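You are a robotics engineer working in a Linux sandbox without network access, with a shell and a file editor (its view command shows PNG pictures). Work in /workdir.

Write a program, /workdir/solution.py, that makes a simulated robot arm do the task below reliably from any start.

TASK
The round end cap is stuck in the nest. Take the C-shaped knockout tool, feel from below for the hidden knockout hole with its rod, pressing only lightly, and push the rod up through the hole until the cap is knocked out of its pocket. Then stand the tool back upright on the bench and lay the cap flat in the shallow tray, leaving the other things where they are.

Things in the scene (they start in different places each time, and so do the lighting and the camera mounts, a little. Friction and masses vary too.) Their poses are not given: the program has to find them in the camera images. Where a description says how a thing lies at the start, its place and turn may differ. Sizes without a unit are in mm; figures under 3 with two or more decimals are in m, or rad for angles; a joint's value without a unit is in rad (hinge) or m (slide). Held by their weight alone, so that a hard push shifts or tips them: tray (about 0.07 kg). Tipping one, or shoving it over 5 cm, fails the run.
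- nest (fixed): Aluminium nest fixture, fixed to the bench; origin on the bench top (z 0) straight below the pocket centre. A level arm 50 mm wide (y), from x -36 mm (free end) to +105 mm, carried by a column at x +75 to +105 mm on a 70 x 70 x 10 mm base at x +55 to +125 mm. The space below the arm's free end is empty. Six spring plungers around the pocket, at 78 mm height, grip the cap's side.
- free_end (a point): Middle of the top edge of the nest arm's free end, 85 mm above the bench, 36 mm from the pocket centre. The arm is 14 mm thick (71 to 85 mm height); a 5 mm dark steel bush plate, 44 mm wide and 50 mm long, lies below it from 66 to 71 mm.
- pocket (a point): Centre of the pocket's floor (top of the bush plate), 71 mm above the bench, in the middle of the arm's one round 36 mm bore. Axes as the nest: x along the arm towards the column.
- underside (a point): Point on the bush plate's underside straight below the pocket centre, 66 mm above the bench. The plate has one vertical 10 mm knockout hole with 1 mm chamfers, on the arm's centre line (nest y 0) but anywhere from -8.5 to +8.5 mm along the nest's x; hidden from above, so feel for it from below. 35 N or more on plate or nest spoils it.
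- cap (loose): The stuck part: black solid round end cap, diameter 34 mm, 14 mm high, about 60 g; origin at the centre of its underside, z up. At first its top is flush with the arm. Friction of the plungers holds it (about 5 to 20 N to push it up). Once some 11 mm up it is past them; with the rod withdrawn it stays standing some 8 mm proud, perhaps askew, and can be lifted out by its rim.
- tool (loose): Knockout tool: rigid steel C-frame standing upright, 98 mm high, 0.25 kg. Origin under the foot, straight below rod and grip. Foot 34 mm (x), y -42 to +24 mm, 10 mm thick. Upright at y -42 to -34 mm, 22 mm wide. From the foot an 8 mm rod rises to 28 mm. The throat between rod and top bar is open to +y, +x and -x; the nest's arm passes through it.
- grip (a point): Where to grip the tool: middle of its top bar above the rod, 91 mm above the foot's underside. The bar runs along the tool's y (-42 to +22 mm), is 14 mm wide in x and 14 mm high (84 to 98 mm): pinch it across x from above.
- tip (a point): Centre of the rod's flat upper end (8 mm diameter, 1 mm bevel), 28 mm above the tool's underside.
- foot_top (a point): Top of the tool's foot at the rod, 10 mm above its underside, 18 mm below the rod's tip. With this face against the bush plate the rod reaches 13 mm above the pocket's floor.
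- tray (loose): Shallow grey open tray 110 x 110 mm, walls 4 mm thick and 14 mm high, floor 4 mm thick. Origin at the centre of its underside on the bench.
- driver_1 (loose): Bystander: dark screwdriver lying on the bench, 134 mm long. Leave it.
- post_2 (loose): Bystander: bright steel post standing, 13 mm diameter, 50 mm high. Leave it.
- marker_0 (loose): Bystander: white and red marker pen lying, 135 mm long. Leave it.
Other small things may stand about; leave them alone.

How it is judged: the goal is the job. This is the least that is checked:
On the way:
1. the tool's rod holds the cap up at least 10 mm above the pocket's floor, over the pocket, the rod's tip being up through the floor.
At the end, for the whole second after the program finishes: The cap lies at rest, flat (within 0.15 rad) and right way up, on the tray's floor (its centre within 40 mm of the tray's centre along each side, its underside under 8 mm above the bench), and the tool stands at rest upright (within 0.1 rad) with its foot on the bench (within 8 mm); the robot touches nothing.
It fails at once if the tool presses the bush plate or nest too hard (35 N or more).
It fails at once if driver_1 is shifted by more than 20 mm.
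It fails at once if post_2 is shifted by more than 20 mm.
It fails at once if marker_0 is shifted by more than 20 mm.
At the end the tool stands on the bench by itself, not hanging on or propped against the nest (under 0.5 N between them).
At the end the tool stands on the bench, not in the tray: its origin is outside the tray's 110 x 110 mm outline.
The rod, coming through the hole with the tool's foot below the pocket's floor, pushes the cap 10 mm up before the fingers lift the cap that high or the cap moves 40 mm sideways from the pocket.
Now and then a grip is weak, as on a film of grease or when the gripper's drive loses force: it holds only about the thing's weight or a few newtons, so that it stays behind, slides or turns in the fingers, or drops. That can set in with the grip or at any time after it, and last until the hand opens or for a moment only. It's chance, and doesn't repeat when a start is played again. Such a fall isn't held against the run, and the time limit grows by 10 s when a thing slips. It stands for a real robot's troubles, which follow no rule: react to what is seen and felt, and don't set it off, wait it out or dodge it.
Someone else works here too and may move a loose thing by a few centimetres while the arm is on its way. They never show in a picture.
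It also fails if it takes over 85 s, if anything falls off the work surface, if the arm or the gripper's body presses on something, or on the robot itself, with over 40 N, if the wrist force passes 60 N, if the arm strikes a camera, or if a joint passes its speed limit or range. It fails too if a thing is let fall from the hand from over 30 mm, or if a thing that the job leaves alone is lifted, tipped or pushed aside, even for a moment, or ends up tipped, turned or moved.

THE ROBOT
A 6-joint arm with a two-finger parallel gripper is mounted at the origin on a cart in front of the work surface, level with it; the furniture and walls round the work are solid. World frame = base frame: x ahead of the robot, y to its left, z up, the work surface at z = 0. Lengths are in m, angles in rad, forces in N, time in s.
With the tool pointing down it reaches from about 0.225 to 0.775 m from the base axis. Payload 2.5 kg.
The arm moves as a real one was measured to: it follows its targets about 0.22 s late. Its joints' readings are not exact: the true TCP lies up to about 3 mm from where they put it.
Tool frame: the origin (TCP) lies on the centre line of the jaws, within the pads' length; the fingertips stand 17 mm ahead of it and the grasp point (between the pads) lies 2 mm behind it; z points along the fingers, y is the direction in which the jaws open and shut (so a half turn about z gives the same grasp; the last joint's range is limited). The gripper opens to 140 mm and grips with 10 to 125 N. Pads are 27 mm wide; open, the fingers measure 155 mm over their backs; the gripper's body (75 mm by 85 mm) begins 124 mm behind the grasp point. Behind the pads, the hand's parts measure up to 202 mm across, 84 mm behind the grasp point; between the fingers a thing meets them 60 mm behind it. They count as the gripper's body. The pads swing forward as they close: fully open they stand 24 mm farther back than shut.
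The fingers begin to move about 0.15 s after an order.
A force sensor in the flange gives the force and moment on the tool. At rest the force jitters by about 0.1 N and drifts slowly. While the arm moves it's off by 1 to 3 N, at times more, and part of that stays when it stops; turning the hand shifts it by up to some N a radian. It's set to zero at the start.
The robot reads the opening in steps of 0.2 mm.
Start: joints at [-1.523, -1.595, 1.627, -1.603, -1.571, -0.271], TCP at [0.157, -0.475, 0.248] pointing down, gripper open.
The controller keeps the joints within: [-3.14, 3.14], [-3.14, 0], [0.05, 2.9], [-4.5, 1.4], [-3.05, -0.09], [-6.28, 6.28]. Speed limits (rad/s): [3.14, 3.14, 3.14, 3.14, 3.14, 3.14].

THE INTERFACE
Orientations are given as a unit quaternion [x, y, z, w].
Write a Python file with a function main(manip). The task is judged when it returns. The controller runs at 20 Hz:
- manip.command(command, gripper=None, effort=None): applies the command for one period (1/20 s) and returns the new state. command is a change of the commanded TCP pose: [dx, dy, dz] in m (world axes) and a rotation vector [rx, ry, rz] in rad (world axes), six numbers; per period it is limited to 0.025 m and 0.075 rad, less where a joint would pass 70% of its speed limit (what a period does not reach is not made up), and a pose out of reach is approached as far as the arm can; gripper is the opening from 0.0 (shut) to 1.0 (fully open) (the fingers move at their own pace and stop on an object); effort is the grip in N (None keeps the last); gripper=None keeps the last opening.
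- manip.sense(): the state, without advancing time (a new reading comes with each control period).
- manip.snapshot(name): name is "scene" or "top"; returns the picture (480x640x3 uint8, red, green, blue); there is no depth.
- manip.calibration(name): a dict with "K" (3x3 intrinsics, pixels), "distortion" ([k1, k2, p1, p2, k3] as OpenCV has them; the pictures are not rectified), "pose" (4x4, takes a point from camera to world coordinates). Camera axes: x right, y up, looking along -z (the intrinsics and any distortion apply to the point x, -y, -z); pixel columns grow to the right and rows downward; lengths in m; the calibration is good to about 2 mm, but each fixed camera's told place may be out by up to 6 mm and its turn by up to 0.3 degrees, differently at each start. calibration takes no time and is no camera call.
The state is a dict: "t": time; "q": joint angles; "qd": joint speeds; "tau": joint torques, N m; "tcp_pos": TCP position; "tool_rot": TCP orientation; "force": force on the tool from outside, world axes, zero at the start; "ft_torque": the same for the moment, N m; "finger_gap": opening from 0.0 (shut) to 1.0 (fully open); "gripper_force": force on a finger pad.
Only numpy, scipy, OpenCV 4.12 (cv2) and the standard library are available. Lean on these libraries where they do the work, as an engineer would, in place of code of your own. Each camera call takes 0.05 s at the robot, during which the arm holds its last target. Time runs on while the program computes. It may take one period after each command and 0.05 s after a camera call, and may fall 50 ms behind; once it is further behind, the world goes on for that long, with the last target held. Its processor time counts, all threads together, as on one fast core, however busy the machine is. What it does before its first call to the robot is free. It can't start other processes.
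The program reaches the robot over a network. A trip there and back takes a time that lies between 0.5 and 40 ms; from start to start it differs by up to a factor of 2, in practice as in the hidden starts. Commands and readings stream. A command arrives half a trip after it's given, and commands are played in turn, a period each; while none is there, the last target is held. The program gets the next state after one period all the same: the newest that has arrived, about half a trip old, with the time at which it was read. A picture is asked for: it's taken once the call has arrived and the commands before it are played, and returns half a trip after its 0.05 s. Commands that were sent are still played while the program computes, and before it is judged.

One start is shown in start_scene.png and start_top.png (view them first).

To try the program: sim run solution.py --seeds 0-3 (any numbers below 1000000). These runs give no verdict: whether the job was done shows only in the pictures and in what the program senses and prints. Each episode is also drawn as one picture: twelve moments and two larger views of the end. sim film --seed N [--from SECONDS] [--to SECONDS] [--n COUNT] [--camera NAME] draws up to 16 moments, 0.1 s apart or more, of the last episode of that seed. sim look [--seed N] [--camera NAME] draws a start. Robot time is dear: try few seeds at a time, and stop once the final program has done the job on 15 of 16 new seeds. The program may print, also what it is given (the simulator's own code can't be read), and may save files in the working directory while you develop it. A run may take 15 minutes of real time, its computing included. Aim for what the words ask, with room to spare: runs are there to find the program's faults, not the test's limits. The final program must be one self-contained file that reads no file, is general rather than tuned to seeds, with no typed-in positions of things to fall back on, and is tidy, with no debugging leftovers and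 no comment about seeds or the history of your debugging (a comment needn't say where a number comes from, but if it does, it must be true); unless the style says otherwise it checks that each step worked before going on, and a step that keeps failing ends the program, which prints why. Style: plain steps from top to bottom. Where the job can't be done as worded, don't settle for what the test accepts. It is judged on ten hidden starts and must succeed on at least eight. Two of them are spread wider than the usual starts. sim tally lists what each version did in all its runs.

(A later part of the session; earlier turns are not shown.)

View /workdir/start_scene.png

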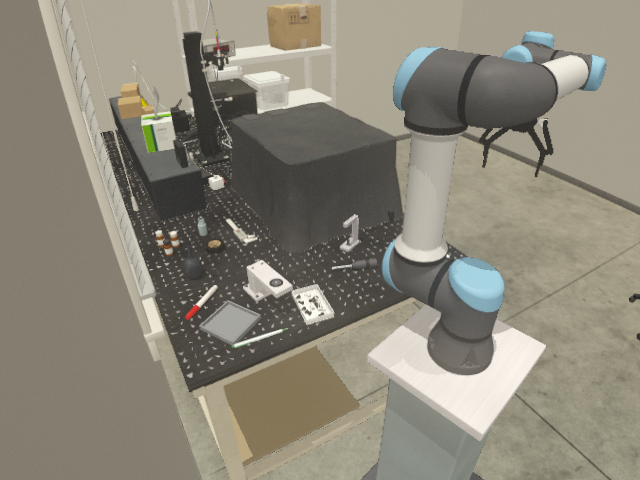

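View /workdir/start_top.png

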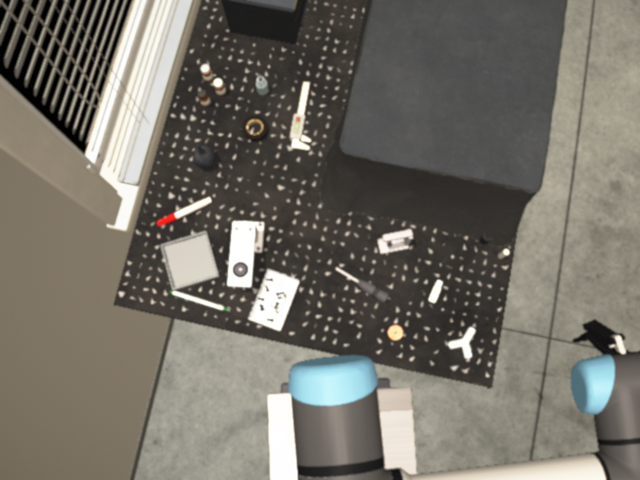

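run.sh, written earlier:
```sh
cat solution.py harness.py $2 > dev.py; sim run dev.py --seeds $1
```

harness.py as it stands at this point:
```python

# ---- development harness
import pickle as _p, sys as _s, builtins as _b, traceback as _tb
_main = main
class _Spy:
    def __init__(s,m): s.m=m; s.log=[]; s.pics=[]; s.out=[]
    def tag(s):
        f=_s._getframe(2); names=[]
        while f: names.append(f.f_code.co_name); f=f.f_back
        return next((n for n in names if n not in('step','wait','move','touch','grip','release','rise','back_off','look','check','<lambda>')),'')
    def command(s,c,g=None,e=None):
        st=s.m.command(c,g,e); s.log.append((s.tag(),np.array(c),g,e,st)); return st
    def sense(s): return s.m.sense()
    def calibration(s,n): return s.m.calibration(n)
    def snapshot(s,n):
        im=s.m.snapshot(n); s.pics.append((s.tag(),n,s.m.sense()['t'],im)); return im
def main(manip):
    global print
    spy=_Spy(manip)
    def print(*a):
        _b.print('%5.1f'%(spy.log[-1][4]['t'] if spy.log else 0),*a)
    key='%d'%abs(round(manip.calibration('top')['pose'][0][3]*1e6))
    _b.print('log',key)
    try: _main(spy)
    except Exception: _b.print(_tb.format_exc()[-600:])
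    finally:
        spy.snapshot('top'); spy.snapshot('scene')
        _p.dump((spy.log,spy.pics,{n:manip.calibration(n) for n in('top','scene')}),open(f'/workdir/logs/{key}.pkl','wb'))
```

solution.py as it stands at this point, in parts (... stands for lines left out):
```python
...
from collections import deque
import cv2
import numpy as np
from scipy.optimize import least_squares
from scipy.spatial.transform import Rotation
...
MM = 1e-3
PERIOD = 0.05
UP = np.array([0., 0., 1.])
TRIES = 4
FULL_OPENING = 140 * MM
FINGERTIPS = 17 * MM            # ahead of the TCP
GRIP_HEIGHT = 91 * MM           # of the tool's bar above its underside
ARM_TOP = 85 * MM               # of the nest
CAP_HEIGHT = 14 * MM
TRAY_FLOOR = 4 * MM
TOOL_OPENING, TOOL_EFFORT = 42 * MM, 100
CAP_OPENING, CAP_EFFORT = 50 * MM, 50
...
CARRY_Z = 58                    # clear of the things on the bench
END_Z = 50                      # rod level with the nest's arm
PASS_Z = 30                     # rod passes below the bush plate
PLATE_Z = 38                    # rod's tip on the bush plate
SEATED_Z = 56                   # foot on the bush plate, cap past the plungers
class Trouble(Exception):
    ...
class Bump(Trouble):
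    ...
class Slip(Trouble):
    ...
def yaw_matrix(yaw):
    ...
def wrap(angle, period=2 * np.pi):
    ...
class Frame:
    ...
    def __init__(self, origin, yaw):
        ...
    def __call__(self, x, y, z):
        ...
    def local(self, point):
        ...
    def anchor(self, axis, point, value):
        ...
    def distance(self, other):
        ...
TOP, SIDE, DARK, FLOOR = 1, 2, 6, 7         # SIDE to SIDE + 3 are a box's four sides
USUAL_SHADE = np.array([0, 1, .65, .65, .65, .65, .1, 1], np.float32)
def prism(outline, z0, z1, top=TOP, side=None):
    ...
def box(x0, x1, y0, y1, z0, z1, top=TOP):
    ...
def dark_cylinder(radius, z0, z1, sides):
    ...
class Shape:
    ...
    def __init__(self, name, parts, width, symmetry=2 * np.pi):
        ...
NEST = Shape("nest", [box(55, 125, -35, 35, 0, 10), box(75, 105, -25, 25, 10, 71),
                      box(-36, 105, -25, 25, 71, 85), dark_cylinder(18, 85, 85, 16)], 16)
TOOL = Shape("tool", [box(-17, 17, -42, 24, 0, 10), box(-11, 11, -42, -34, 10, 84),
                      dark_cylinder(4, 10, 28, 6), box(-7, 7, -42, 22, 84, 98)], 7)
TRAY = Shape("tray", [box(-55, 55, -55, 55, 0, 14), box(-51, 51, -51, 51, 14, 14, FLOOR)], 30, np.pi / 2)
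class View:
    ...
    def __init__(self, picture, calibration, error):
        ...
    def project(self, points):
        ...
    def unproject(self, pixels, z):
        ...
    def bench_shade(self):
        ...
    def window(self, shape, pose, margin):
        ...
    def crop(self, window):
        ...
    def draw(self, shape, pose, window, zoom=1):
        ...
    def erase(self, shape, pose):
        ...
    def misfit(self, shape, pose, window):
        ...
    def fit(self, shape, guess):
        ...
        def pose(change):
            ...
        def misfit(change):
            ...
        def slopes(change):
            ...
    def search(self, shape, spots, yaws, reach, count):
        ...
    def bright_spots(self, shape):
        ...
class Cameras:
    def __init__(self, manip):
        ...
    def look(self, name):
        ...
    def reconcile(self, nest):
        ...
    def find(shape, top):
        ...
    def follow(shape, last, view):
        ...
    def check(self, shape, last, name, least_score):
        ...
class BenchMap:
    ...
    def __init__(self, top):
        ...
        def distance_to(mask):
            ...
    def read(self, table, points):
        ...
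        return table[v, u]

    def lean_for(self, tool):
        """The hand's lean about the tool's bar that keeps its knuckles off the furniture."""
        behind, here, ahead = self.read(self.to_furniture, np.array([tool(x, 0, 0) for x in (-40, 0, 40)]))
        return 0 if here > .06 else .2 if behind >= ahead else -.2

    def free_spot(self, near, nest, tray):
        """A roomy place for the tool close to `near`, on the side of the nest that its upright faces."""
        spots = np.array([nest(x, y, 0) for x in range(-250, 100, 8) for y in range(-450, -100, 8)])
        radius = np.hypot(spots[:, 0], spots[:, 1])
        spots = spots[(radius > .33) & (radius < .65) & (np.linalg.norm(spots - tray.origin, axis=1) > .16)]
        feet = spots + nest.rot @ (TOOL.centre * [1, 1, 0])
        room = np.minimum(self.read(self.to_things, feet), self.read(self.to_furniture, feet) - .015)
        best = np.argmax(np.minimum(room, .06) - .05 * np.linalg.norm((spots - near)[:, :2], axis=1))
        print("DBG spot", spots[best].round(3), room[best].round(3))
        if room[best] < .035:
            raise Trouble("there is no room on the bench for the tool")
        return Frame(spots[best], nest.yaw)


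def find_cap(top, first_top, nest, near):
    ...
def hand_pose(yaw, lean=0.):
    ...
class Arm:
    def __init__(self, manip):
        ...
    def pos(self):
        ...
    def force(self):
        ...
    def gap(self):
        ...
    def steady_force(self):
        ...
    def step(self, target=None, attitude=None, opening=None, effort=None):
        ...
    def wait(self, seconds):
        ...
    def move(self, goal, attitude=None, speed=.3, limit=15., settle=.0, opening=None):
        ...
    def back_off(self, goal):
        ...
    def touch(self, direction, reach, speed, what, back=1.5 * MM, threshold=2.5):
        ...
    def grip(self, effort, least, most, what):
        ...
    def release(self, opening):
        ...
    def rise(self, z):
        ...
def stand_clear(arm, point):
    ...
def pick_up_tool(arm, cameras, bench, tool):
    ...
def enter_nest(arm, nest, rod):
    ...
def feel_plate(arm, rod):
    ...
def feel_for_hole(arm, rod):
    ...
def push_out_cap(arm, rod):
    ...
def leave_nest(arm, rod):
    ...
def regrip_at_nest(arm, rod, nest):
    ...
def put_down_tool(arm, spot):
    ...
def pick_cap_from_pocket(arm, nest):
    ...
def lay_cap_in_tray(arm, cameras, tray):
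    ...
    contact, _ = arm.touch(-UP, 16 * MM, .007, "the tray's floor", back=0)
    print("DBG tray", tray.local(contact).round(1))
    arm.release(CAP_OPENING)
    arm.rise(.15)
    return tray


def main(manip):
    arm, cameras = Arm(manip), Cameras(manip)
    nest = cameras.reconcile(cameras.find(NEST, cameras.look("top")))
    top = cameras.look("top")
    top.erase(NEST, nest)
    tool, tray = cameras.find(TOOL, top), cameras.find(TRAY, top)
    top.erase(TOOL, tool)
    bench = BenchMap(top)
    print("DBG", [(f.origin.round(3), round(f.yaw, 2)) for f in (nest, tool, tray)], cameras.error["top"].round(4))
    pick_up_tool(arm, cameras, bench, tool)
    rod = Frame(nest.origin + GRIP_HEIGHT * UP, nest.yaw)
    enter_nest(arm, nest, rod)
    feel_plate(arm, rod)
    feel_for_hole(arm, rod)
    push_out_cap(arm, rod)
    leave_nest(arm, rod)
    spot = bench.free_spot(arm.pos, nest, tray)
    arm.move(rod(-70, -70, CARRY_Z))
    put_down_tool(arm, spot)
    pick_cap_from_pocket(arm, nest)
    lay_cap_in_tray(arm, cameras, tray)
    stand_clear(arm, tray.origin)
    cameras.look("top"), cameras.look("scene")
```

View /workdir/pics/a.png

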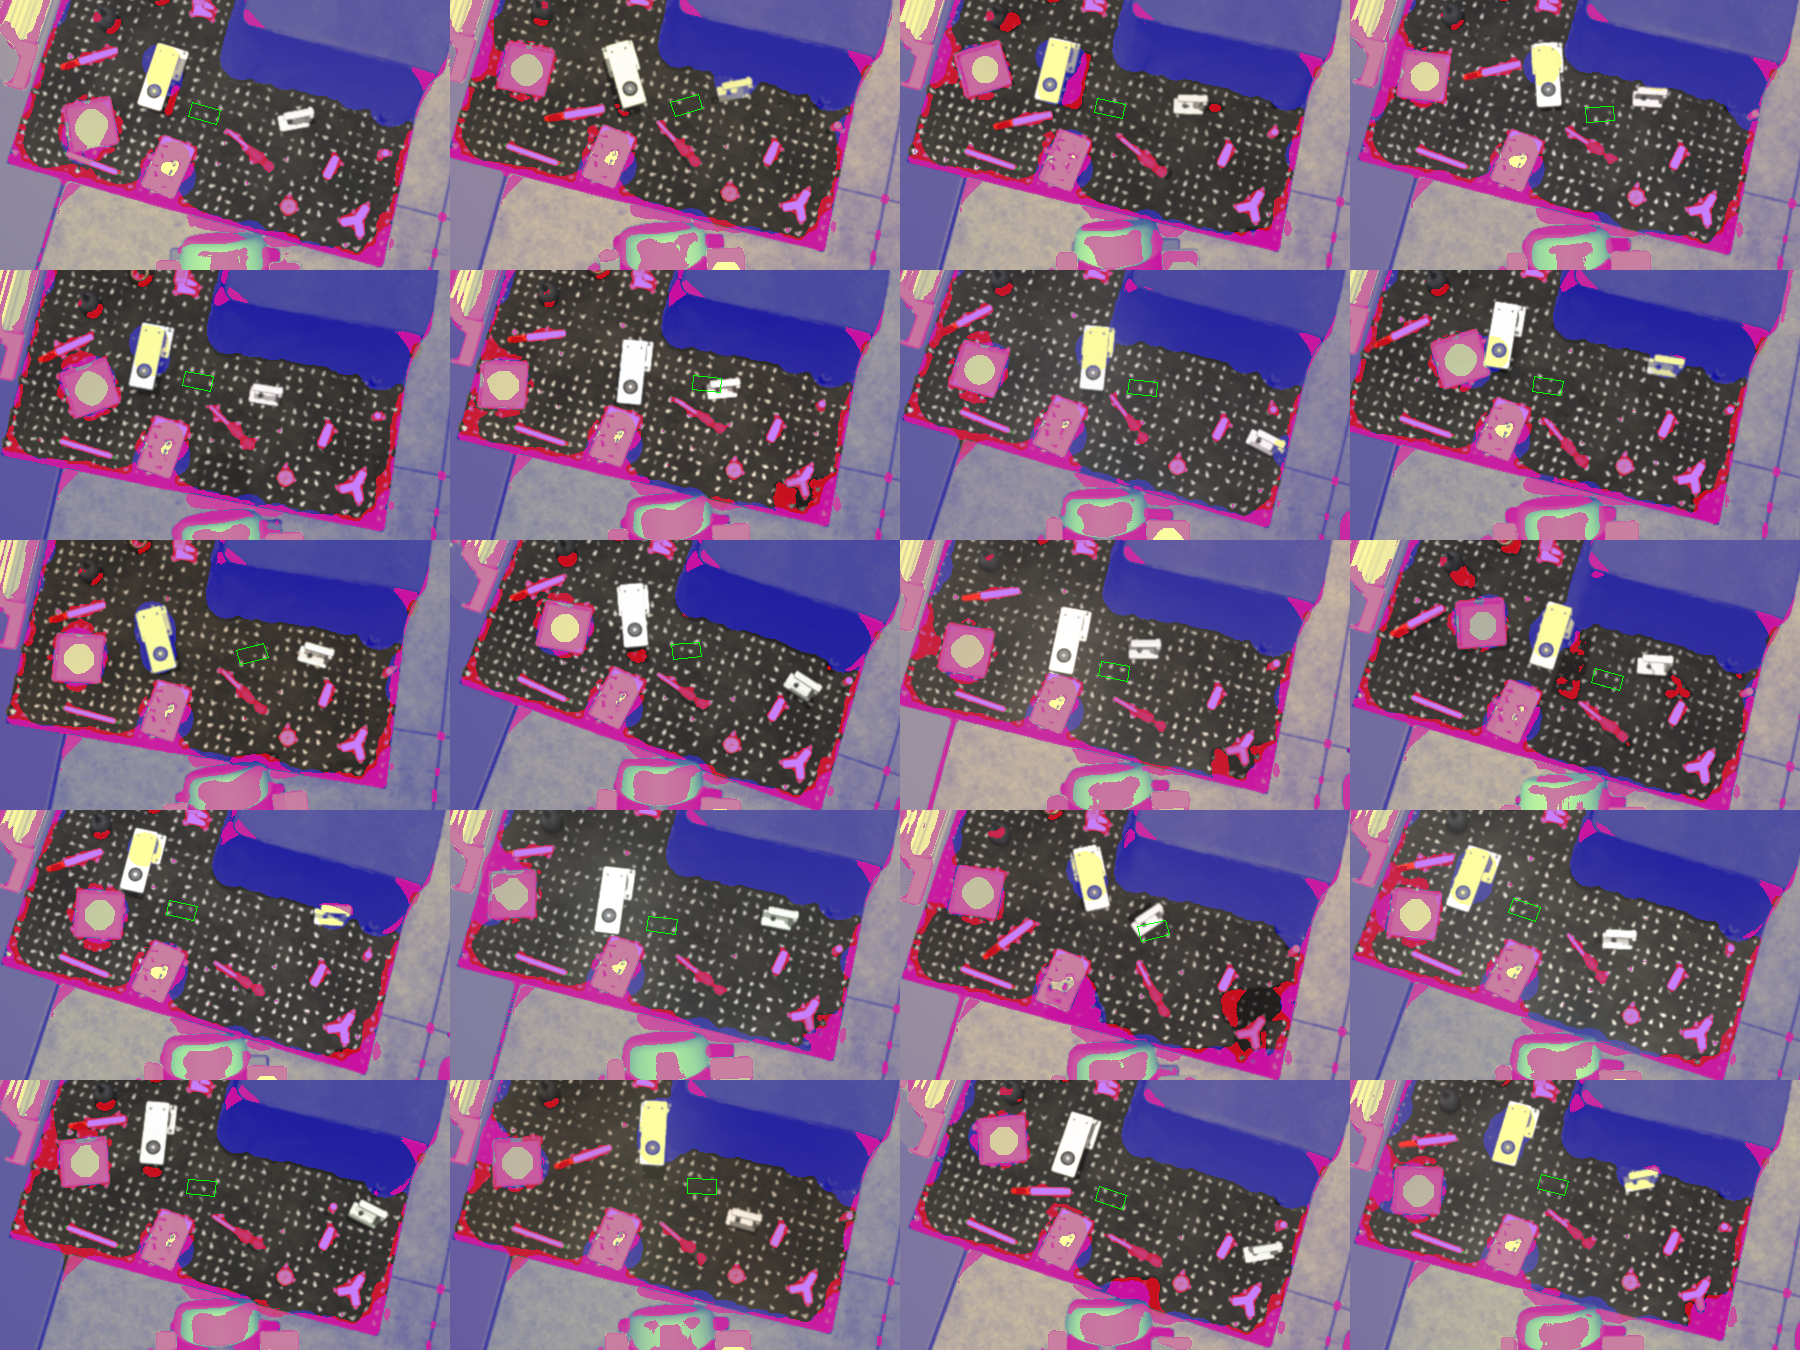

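```bash
cd /workdir; python3 - <<'E'
s=open('solution.py').read()
i=s.index('        behind, here, ahead'); j=s.index('    def free_spot')
s=s[:i]+'''        cramped = self.read(self.to_furniture, tool.origin)[0] < .045
        return .2 * np.sign(tool.x @ tool.origin) if cramped else 0

'''+s[j:]
s=s.replace("The hand's lean about the tool's bar that keeps its knuckles off the furniture.","The hand's lean about the tool's bar, towards the base, that keeps its knuckles off the furniture.")
open('solution.py','w').write(s)
E
sh run.sh 0,12
```

```text
seed 0: ran (4.23 s, 0.92 s of it while the program computed)
  peaks (forces smoothed over 0.04 s; joint_speed as a share of its limit): {'wrist_N': 1.11, 'joint_speed': 0.23}
  printed:
    log 204261
      0.0 DBG [(array([ 0.514,  0.165, -0.   ]), np.float64(-0.29)), (array([ 0.459, -0.137, -0.   ]), np.float64(0.2)), (array([ 0.451,  0.315, -0.   ]), np.float64(0.22))] [ 0.0062  0.001  -0.    ]
      2.7 DBG check tool top 0.87 [0. 0. 0.] 0.0
     599, in main
        pick_up_tool(arm, cameras, bench, tool)
        ~~~~~~~~~~~~^^^^^^^^^^^^^^^^^^^^^^^^^^^
      File "/workdir/dev.py", line 448, in pick_up_tool
        attitude = hand_pose(tool.yaw, lean)
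      File "/workdir/dev.py", line 324, in hand_pose
        return Rotation.from_euler("ZYZX", [yaw, -lean, -np.pi / 2, np.pi])
               ~~~~~~~~~~~~~~~~~~~^^^^^^^^^^^^^^^^^^^^^^^^^^^^^^^^^^^^^^^^^
      File "scipy/spatial/transform/_rotation.pyx", line 1413, in scipy.spatial.transform._rotation.Rotation.from_euler
    ValueError: Expected axis specification to be a non-empty string of upto 3 characters, got ZYZX
seed 12: ran (4.06 s, 0.82 s of it while the program computed)
  peaks (forces smoothed over 0.04 s; joint_speed as a share of its limit): {'wrist_N': 1.08, 'joint_speed': 0.21}
  printed:
    log 185237
      0.0 DBG [(array([ 0.567,  0.193, -0.   ]), np.float64(-0.2)), (array([ 0.495, -0.244, -0.   ]), np.float64(-0.04)), (array([ 0.488,  0.282, -0.   ]), np.float64(-0.03))] [ 0.0003  0.0033 -0.    ]
      2.5 DBG check tool top 0.84 [-0.4  0.1  0. ] 0.0
     599, in main
        pick_up_tool(arm, cameras, bench, tool)
        ~~~~~~~~~~~~^^^^^^^^^^^^^^^^^^^^^^^^^^^
      File "/workdir/dev.py", line 448, in pick_up_tool
        attitude = hand_pose(tool.yaw, lean)
      File "/workdir/dev.py", line 324, in hand_pose
        return Rotation.from_euler("ZYZX", [yaw, -lean, -np.pi / 2, np.pi])
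               ~~~~~~~~~~~~~~~~~~~^^^^^^^^^^^^^^^^^^^^^^^^^^^^^^^^^^^^^^^^^
      File "scipy/spatial/transform/_rotation.pyx", line 1413, in scipy.spatial.transform._rotation.Rotation.from_euler
    ValueError: Expected axis specification to be a non-empty string of upto 3 characters, got ZYZX
seed 0 drawn, picture: /workdir/pics/film_24_0.png
seed 12 drawn, picture: /workdir/pics/film_24_12.png
2 run
```

```bash
cd /workdir; sed -i 's/Rotation.from_euler("ZYZX", \[yaw, -lean, -np.pi \/ 2, np.pi\])/Rotation.from_euler("ZY", [yaw, -lean]) * Rotation.from_euler("ZX", [-np.pi \/ 2, np.pi])/' solution.py
sed -i 's/^def main(manip):$/&/; s/^_main = main/_main = main; np.set_printoptions(legacy="1.25",suppress=True)/' harness.py; sh run.sh 0,12
```

```text
seed 0: ran (31.32 s, 0.97 s of it while the program computed)
  peaks (forces smoothed over 0.04 s; joint_speed as a share of its limit): {'wrist_N': 15.66, 'joint_speed': 0.37}
  printed:
    log 204261
      0.0 DBG [(array([ 0.514,  0.165, -0.   ]), -0.29), (array([ 0.459, -0.137, -0.   ]), 0.2), (array([ 0.451,  0.315, -0.   ]), 0.22)] [ 0.0062  0.001  -0.    ]
      2.7 DBG check tool top 0.87 [0. 0. 0.] 0.0
      3.9 DBG check tool scene 0.8 [-1.4  6.2  0. ] -0.02
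      3.9 DBG lean 0
      6.7 DBG grip the tool's bar 9.6 103 [ 1.8 -0.1  2.8]
     11.8 DBG x [-39.9  -8.   49.7] aside 0.5
     16.0 DBG y [-13.2  11.5  29.7]
     18.1 DBG z [-13.2  -0.1  38. ]
     23.1 DBG edge [ 3.5 -0.1 38.6]
     27.8 DBG seat [ 5.8 -0.1 55.9] [ 1.4  0.1 -6.3]
    Traceback (most recent call last):
      File "/workdir/dev.py", line 636, in main
        try: _main(spy)
             ~~~~~^^^^^
      File "/workdir/dev.py", line 605, in main
        leave_nest(arm, rod)
        ~~~~~~~~~~^^^^^^^^^^
      File "/workdir/dev.py", line 546, in leave_nest
        arm.move(rod(-50, -3, PASS_Z), speed=.08, limit=8, settle=.1)
        ~~~~~~~~^^^^^^^^^^^^^^^^^^^^^^^^^^^^^^^^^^^^^^^^^^^^^^^^^^^^^
      File "/workdir/dev.py", line 381, in move
        raise Bump(f"met {np.linalg.norm(push):.0f} N on the way, at {self.pos.round(3)}")
    program.Bump: met 12 N on the way, at [0.517 0.166 0.123]
seed 12: ran (48.03 s, 0.87 s of it while the program computed)
  peaks (forces smoothed over 0.04 s; joint_speed as a share of its limit): {'wrist_N': 12.34, 'joint_speed': 0.26}
  printed:
    log 185237
      0.0 DBG [(array([ 0.567,  0.193, -0.   ]), -0.2), (array([ 0.495, -0.244, -0.   ]), -0.03), (array([ 0.488,  0.282, -0.   ]), -0.03)] [ 0.0003  0.0034 -0.    ]
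      2.4 DBG check tool top 0.84 [-0.4  0.   0. ] -0.0
      3.7 DBG check tool scene 0.68 [ 1.  -0.2  0. ] -0.01
      3.7 DBG lean 0.2
      6.9 DBG grip the tool's bar 9.5 103 [0.3 1.  4.1]
     12.4 DBG x [-41.5  -8.   49.7] aside -3.1
     16.6 DBG y [-13.2  10.8  29.7]
     18.8 DBG z [-13.2  -0.1  38.7]
     22.4 DBG edge [-4.6 -0.1 38.5]
     27.2 DBG seat [-2.5 -0.1 56. ] [ 1.2  0.8 -6.4]
     29.8 DBG spot [ 0.503  0.098 -0.   ] 0.064
     33.9 DBG down [-0.1  0.  92. ]
     38.1 DBG top [ -0.  -0. 102.]
     39.0 DBG grip the cap 29.8 52 [-0.8  1.1  2.9]
     40.7 DBG check tray scene 0.58 [ 4. -2.  0.] 0.01
     43.9 DBG tray [ 0.1  0.  27.7]
seed 0 drawn, picture: /workdir/pics/film_26_0.png
seed 12 drawn, picture: /workdir/pics/film_26_12.png
2 run
```

```bash
cd /workdir; cat > lg.py <<'E'
import pickle,sys,numpy as np
from solution import yaw_matrix
from scipy.spatial.transform import Rotation
L,P,C=pickle.load(open(f'logs/{sys.argv[1]}.pkl','rb')); t0,t1=map(float,sys.argv[2:4]); k=int(sys.argv[4]) if len(sys.argv)>4 else 1
np.set_printoptions(suppress=True,linewidth=200,formatter={'float':'{:6.1f}'.format})
sel=[l for l in L if t0<=l[4]['t']<=t1]; y=Rotation.from_quat(sel[0][4]['tool_rot']).apply([0,1,0]); R=yaw_matrix(np.arctan2(y[1],y[0])); o=sel[0][4]['tcp_pos']*[1,1,0]
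for tag,c,g,e,s in sel[::k]: print(tag[:10],'%5.2f'%s['t'],R.T@(s['tcp_pos']-o)*1e3,R.T@s['force'],R.T@s['ft_torque']*100,'%.1f %.0f'%(s['finger_gap']*140,s['gripper_force']))
E
python3 lg.py 204261 18 27.6 3; python3 lg.py 204261 27.6 31
```

View /workdir/pics/film_26_12.png

```text
feel_plate 18.03 [   0.0    0.0  129.1] [  -5.2    0.9   -4.9] [  -7.8   14.9    1.4] 9.6 102
feel_for_h 18.18 [  -0.1   -0.0  129.0] [  -5.4    1.1   -3.3] [  -1.1   16.2    0.6] 9.6 103
feel_for_h 18.33 [  -0.1   -0.0  128.6] [  -5.6    1.4   -3.2] [  -0.8   17.8    0.0] 9.6 103
feel_for_h 18.48 [  -0.2   -0.0  128.3] [  -5.4    1.5   -3.0] [   0.1   17.8   -0.3] 9.6 103
feel_for_h 18.63 [  -0.2   -0.1  128.2] [  -5.6    1.4   -3.2] [  -0.3   18.3    0.5] 9.6 103
feel_for_h 18.78 [  -0.2   -0.1  128.6] [  -5.3    1.0   -2.8] [  -1.3   18.0    0.7] 9.6 103
feel_for_h 18.93 [  -0.2   -0.1  129.0] [  -5.7    1.3   -3.1] [  -1.2   19.0    0.4] 9.6 103
feel_for_h 19.08 [  -0.2   -0.0  129.1] [  -5.6    1.3   -3.8] [  -1.4   19.6    2.2] 9.6 102
feel_for_h 19.23 [  -0.1   -0.0  129.1] [  -5.6    0.9   -4.3] [  -2.5   19.4    0.6] 9.6 102
feel_for_h 19.38 [  -0.1   -0.0  129.1] [  -5.4    1.1   -5.0] [  -2.2   18.5    1.7] 9.6 102
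feel_for_h 19.53 [  -0.1   -0.0  129.2] [  -5.6    1.1   -5.8] [  -4.1   19.9    1.4] 9.6 102
feel_for_h 19.68 [  -0.1   -0.0  129.2] [  -5.4    1.0   -5.9] [  -3.2   12.2    1.4] 9.6 102
feel_for_h 19.83 [  -0.6    0.0  129.2] [  -5.2    1.1   -6.1] [  -1.7    6.7    0.1] 9.6 102
feel_for_h 19.98 [  -1.2    0.0  129.2] [  -4.9    1.3   -6.1] [  -0.3    5.7    0.9] 9.6 102
feel_for_h 20.13 [  -2.0    0.0  129.2] [  -4.8    0.8   -6.2] [  -2.3    3.7   -0.6] 9.6 102
feel_for_h 20.28 [  -2.7    0.0  129.2] [  -4.6    1.3   -6.6] [  -0.3    2.6   -0.4] 9.6 102
feel_for_h 20.43 [  -3.4    0.0  129.2] [  -5.2    1.2   -6.9] [  -0.3    3.8    0.4] 9.6 102
feel_for_h 20.58 [  -4.1    0.0  129.2] [  -5.1    0.8   -7.0] [  -1.9    1.8    0.2] 9.6 102
feel_for_h 20.73 [  -4.9    0.0  129.2] [  -4.8    0.6   -7.2] [  -1.7    2.9    1.5] 9.6 102
feel_for_h 20.88 [  -5.6    0.0  129.2] [  -4.7    1.1   -7.1] [  -1.1    0.8    1.2] 9.6 102
feel_for_h 21.03 [  -6.4    0.0  129.2] [  -4.6    0.9   -7.4] [  -1.1   -0.1   -0.1] 9.6 102
feel_for_h 21.18 [  -7.1    0.0  129.2] [  -4.3    0.8   -7.2] [  -0.3   -1.7   -0.3] 9.6 102
feel_for_h 21.33 [  -7.9    0.1  129.2] [  -4.6    0.7   -7.2] [  -1.6   -2.6   -0.2] 9.6 102
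feel_for_h 21.48 [  -8.6    0.1  129.2] [  -4.3    0.7   -7.4] [  -2.0   -2.4    0.9] 9.6 102
feel_for_h 21.63 [  -9.3    0.1  129.2] [  -4.6    0.8   -8.1] [  -2.0   -1.1    0.1] 9.6 102
feel_for_h 21.78 [ -10.1    0.1  129.3] [  -4.8    0.4   -7.8] [  -3.7   -1.6    1.4] 9.6 102
feel_for_h 21.93 [ -10.8    0.1  129.3] [  -4.6    0.7   -7.1] [  -2.3   -1.2    0.7] 9.6 102
feel_for_h 22.08 [ -11.6    0.1  129.3] [  -4.4    0.8   -7.2] [  -2.4   -1.6    0.0] 9.6 102
feel_for_h 22.23 [ -12.4    0.0  129.3] [  -4.1    0.8   -7.4] [  -3.5   -0.5    0.4] 9.6 102
feel_for_h 22.38 [ -13.1    0.0  129.3] [  -4.5    0.6   -7.5] [  -4.1    2.0    0.4] 9.6 102
feel_for_h 22.53 [ -13.9    0.0  129.3] [  -4.7    0.6   -7.4] [  -3.5    3.1    1.1] 9.6 102
feel_for_h 22.68 [ -14.6    0.0  129.3] [  -4.8    0.9   -7.5] [  -2.4    4.2    1.4] 9.6 102
feel_for_h 22.83 [ -15.4    0.0  129.4] [  -4.9    0.3   -6.7] [  -4.2    7.6    1.3] 9.6 102
feel_for_h 22.98 [ -16.2    0.0  129.4] [  -4.7    1.0   -5.8] [  -2.0   11.6    0.3] 9.6 102
feel_for_h 23.13 [ -17.2   -0.1  129.8] [  -5.3    1.2   -2.4] [  -0.7   17.9    0.4] 9.6 103
feel_for_h 23.28 [ -18.1   -0.1  129.5] [  -4.7    1.3   -2.7] [  -1.6   16.5    1.0] 9.6 102
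feel_for_h 23.43 [ -18.9   -0.1  128.8] [  -4.9    0.9   -2.5] [  -1.3   16.9    1.1] 9.6 102
push_out_c 23.58 [ -19.1   -0.1  128.6] [  -5.2    0.9   -2.8] [  -1.8   18.0    1.2] 9.6 102
push_out_c 23.73 [ -19.2   -0.1  128.6] [  -4.9    1.3   -2.6] [  -0.2   16.7    0.2] 9.6 102
push_out_c 23.88 [ -19.2   -0.1  129.0] [  -5.0    1.1   -2.9] [  -1.0   16.8    0.4] 9.6 102
push_out_c 24.03 [ -19.2   -0.1  129.4] [  -5.1    1.3   -3.2] [  -1.6   17.2    0.4] 9.6 102
push_out_c 24.18 [ -19.2   -0.1  129.8] [  -5.3    1.1   -3.0] [  -1.4   18.4    0.5] 9.6 102
push_out_c 24.33 [ -19.2   -0.1  130.3] [  -5.7    1.4   -2.8] [  -0.1   17.8    0.3] 9.6 102
push_out_c 24.48 [ -19.2   -0.1  130.7] [  -5.3    1.2   -3.2] [  -0.2   17.3    0.4] 9.6 102
push_out_c 24.63 [ -19.2   -0.1  131.2] [  -5.0    0.9   -3.0] [  -1.9   17.0    0.3] 9.6 102
push_out_c 24.78 [ -19.2   -0.1  131.6] [  -4.5    0.9   -2.8] [  -2.7   15.7    0.8] 9.6 103
push_out_c 24.93 [ -19.2   -0.1  132.1] [  -4.7    0.8   -2.9] [  -1.9   16.3    1.5] 9.6 103
push_out_c 25.08 [ -19.2   -0.0  132.5] [  -4.9    0.8   -3.4] [  -2.3   16.8    0.2] 9.6 103
push_out_c 25.23 [ -19.2   -0.1  133.2] [  -5.3    1.3   -3.2] [  -1.1   16.5    0.2] 9.6 103
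push_out_c 25.38 [ -19.2   -0.1  134.1] [  -5.2    1.0   -3.3] [  -1.4   17.5   -0.2] 9.6 103
push_out_c 25.53 [ -19.1    0.0  134.6] [  -5.7    0.9   -6.7] [  -6.4   43.0    0.0] 9.6 102
push_out_c 25.68 [ -19.1    0.0  135.5] [  -6.1    0.8   -8.1] [  -9.5   57.6    1.4] 9.6 102
push_out_c 25.83 [ -19.1    0.0  136.3] [  -6.3    1.0   -7.8] [  -8.4   51.9    0.4] 9.6 102
push_out_c 25.98 [ -19.0    0.0  137.2] [  -5.9    0.9   -7.5] [  -6.0   47.1    0.2] 9.6 102
push_out_c 26.13 [ -19.0    0.0  138.1] [  -6.0    1.0   -8.2] [  -9.5   44.6    0.8] 9.6 102
push_out_c 26.28 [ -19.0    0.0  139.0] [  -5.6    0.9   -8.5] [  -7.6   38.5    0.0] 9.6 102
push_out_c 26.43 [ -19.0    0.0  139.9] [  -5.6    1.5   -8.4] [  -5.4   35.4   -0.2] 9.6 102
push_out_c 26.58 [ -19.1    0.0  140.8] [  -4.8    1.6   -4.0] [   0.3   15.3   -0.1] 9.6 103
push_out_c 26.73 [ -19.3   -0.1  142.1] [  -5.1    1.5   -3.3] [  -0.7   15.5   -0.1] 9.6 103
push_out_c 26.88 [ -19.3   -0.1  143.0] [  -5.1    1.6   -3.4] [  -0.9   20.6    0.2] 9.6 103
push_out_c 27.03 [ -19.3   -0.0  143.9] [  -5.6    1.3   -3.3] [  -2.1   24.7   -0.1] 9.6 102
push_out_c 27.18 [ -19.3   -0.1  144.8] [  -5.6    1.0   -3.7] [  -4.3   21.6    1.6] 9.6 102
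push_out_c 27.33 [ -19.3   -0.1  145.5] [  -5.6    0.6   -4.1] [  -6.6   19.3    1.7] 9.6 102
push_out_c 27.48 [ -19.3   -0.1  146.1] [  -5.4    0.8   -3.4] [  -3.7   20.2    1.4] 9.6 102
push_out_c 27.63 [   0.0    0.0  146.6] [  -5.3    0.6   -3.6] [  -3.4   17.1    0.0] 9.6 102
push_out_c 27.68 [   0.0    0.0  146.7] [  -5.3    0.8   -4.0] [  -3.9   18.7    1.3] 9.6 102
push_out_c 27.73 [   0.0    0.0  146.9] [  -5.7    0.7   -5.8] [  -7.2   31.7    0.7] 9.6 102
push_out_c 27.78 [   0.1    0.0  146.9] [  -6.1    0.5   -7.0] [ -13.5   47.2    2.1] 9.6 102
push_out_c 27.83 [   0.1    0.0  146.9] [  -6.3    0.4   -9.0] [ -19.6   65.7    2.1] 9.6 102
push_out_c 27.88 [   0.1    0.1  147.0] [  -6.8    0.3  -10.4] [ -24.2   73.7    1.0] 9.6 102
leave_nest 27.93 [   0.2    0.1  147.0] [  -6.7    0.5  -11.0] [ -26.9   78.9    1.5] 9.6 102
leave_nest 27.98 [   0.1    0.1  146.9] [  -5.5    0.9   -6.8] [ -16.1   35.6    0.6] 9.6 102
leave_nest 28.03 [   0.1    0.0  146.8] [  -5.4    0.7   -2.9] [  -5.4   28.9   -0.2] 9.6 102
leave_nest 28.08 [  -0.0   -0.0  146.6] [  -5.6    0.7   -3.1] [  -7.3   19.5    1.0] 9.6 102
leave_nest 28.13 [  -0.0   -0.0  146.1] [  -5.0    0.4   -2.9] [  -9.9   20.7    0.2] 9.6 102
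leave_nest 28.18 [  -0.0   -0.0  145.5] [  -5.2    1.0   -3.1] [  -4.3   18.2    0.3] 9.6 103
leave_nest 28.23 [  -0.0   -0.0  144.8] [  -5.0    1.1   -3.0] [  -2.4   16.8    2.1] 9.6 103
leave_nest 28.28 [  -0.1   -0.0  143.8] [  -4.8    1.0   -2.3] [  -1.6   16.9    0.2] 9.6 103
leave_nest 28.33 [  -0.1   -0.0  142.7] [  -5.5    0.8   -2.1] [  -0.4   20.0    0.6] 9.6 103
leave_nest 28.38 [  -0.1   -0.0  141.4] [  -5.8    1.0   -2.2] [  -1.2   19.7    0.8] 9.6 103
leave_nest 28.43 [  -0.1   -0.0  139.9] [  -5.1    1.2   -2.2] [  -1.0   18.2    0.0] 9.6 103
leave_nest 28.48 [  -0.1   -0.0  138.3] [  -5.4    1.2   -2.3] [  -1.3   19.3    1.2] 9.6 103
leave_nest 28.53 [  -0.1   -0.0  136.6] [  -5.4    1.4   -2.1] [  -0.2   18.8    0.1] 9.6 103
leave_nest 28.58 [  -0.1   -0.0  134.9] [  -5.8    0.9   -3.1] [  -1.3   18.6    1.3] 9.6 103
leave_nest 28.63 [  -0.1   -0.0  133.1] [  -5.7    0.7   -2.3] [  -2.7   19.7    0.4] 9.6 103
leave_nest 28.68 [  -0.0   -0.0  131.3] [  -5.3    0.4   -2.3] [  -3.0   18.9    2.0] 9.6 103
leave_nest 28.73 [  -0.0   -0.0  129.5] [  -5.1    0.5   -2.6] [  -2.7   18.0    0.6] 9.6 103
leave_nest 28.78 [  -0.0   -0.0  127.9] [  -4.9    0.9   -2.1] [  -3.1   17.7    0.4] 9.6 103
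leave_nest 28.83 [  -0.0   -0.0  126.3] [  -4.9    1.0   -2.9] [  -2.0   16.5   -0.3] 9.6 103
leave_nest 28.88 [  -0.0   -0.0  124.9] [  -4.8    1.5   -2.2] [  -0.5   16.6   -0.7] 9.6 103
leave_nest 28.93 [  -0.0    0.0  123.7] [  -5.5    1.1   -2.3] [  -0.7   18.4    0.3] 9.6 103
leave_nest 28.98 [   0.0    0.0  122.7] [  -5.5    1.2   -2.5] [  -0.5   17.8    0.1] 9.6 103
leave_nest 29.03 [   0.0    0.0  122.0] [  -5.2    1.1   -2.3] [  -0.4   17.5   -0.2] 9.6 103
leave_nest 29.08 [   0.0    0.0  121.5] [  -5.3    1.2   -2.3] [  -0.9   19.4   -0.5] 9.6 103
leave_nest 29.13 [   0.0    0.0  121.2] [  -5.4    1.4   -2.1] [  -0.6   20.2    0.6] 9.6 103
leave_nest 29.18 [   0.2   -0.0  120.9] [  -5.2    1.4   -2.4] [  -0.1   21.6    0.6] 9.6 103
leave_nest 29.23 [   0.7    0.0  120.8] [  -5.7    1.4   -2.7] [  -0.9   22.8   -0.1] 9.6 103
leave_nest 29.28 [   1.5    0.1  120.7] [  -5.7    1.4   -2.8] [  -1.5   26.2    0.1] 9.6 103
leave_nest 29.33 [   2.5    0.1  120.7] [  -7.8    0.8   -0.6] [  -8.5   91.2    0.0] 9.6 103
leave_nest 29.38 [   3.8    0.2  120.9] [ -10.7    1.2    1.4] [  -3.7  193.9    0.5] 9.6 103
leave_nest 29.43 [   5.1    0.3  121.3] [ -14.6    1.9    5.4] [  26.4  328.9    0.3] 9.6 104
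leave_nest 29.48 [   6.8    0.4  121.9] [ -16.7    1.1    8.0] [   6.8  393.9    0.9] 9.6 105
leave_nest 29.53 [   8.9    0.4  122.3] [ -16.1    0.5   12.1] [   5.7  442.8   -0.8] 9.6 106
leave_nest 29.58 [   9.5    0.5  122.9] [ -11.3    1.3   10.0] [  17.6  275.3   -1.2] 9.6 106
leave_nest 29.63 [   8.4    0.5  123.2] [  -9.4    1.4    4.9] [  13.2  174.7    1.3] 9.6 105
leave_nest 29.68 [   6.9    0.5  123.3] [  -7.1    0.7    1.7] [  -2.2   82.3    1.2] 9.6 104
leave_nest 29.73 [   5.7    0.5  123.3] [  -6.3    0.6   -0.4] [  -4.6   53.9    2.4] 9.6 103
leave_nest 29.78 [   4.6    0.6  123.3] [  -5.1    0.2   -1.6] [  -6.2   34.2    0.9] 9.6 103
leave_nest 29.83 [   3.9    0.6  123.4] [  -5.1    0.5   -2.7] [  -4.6   22.5    1.2] 9.6 102
```

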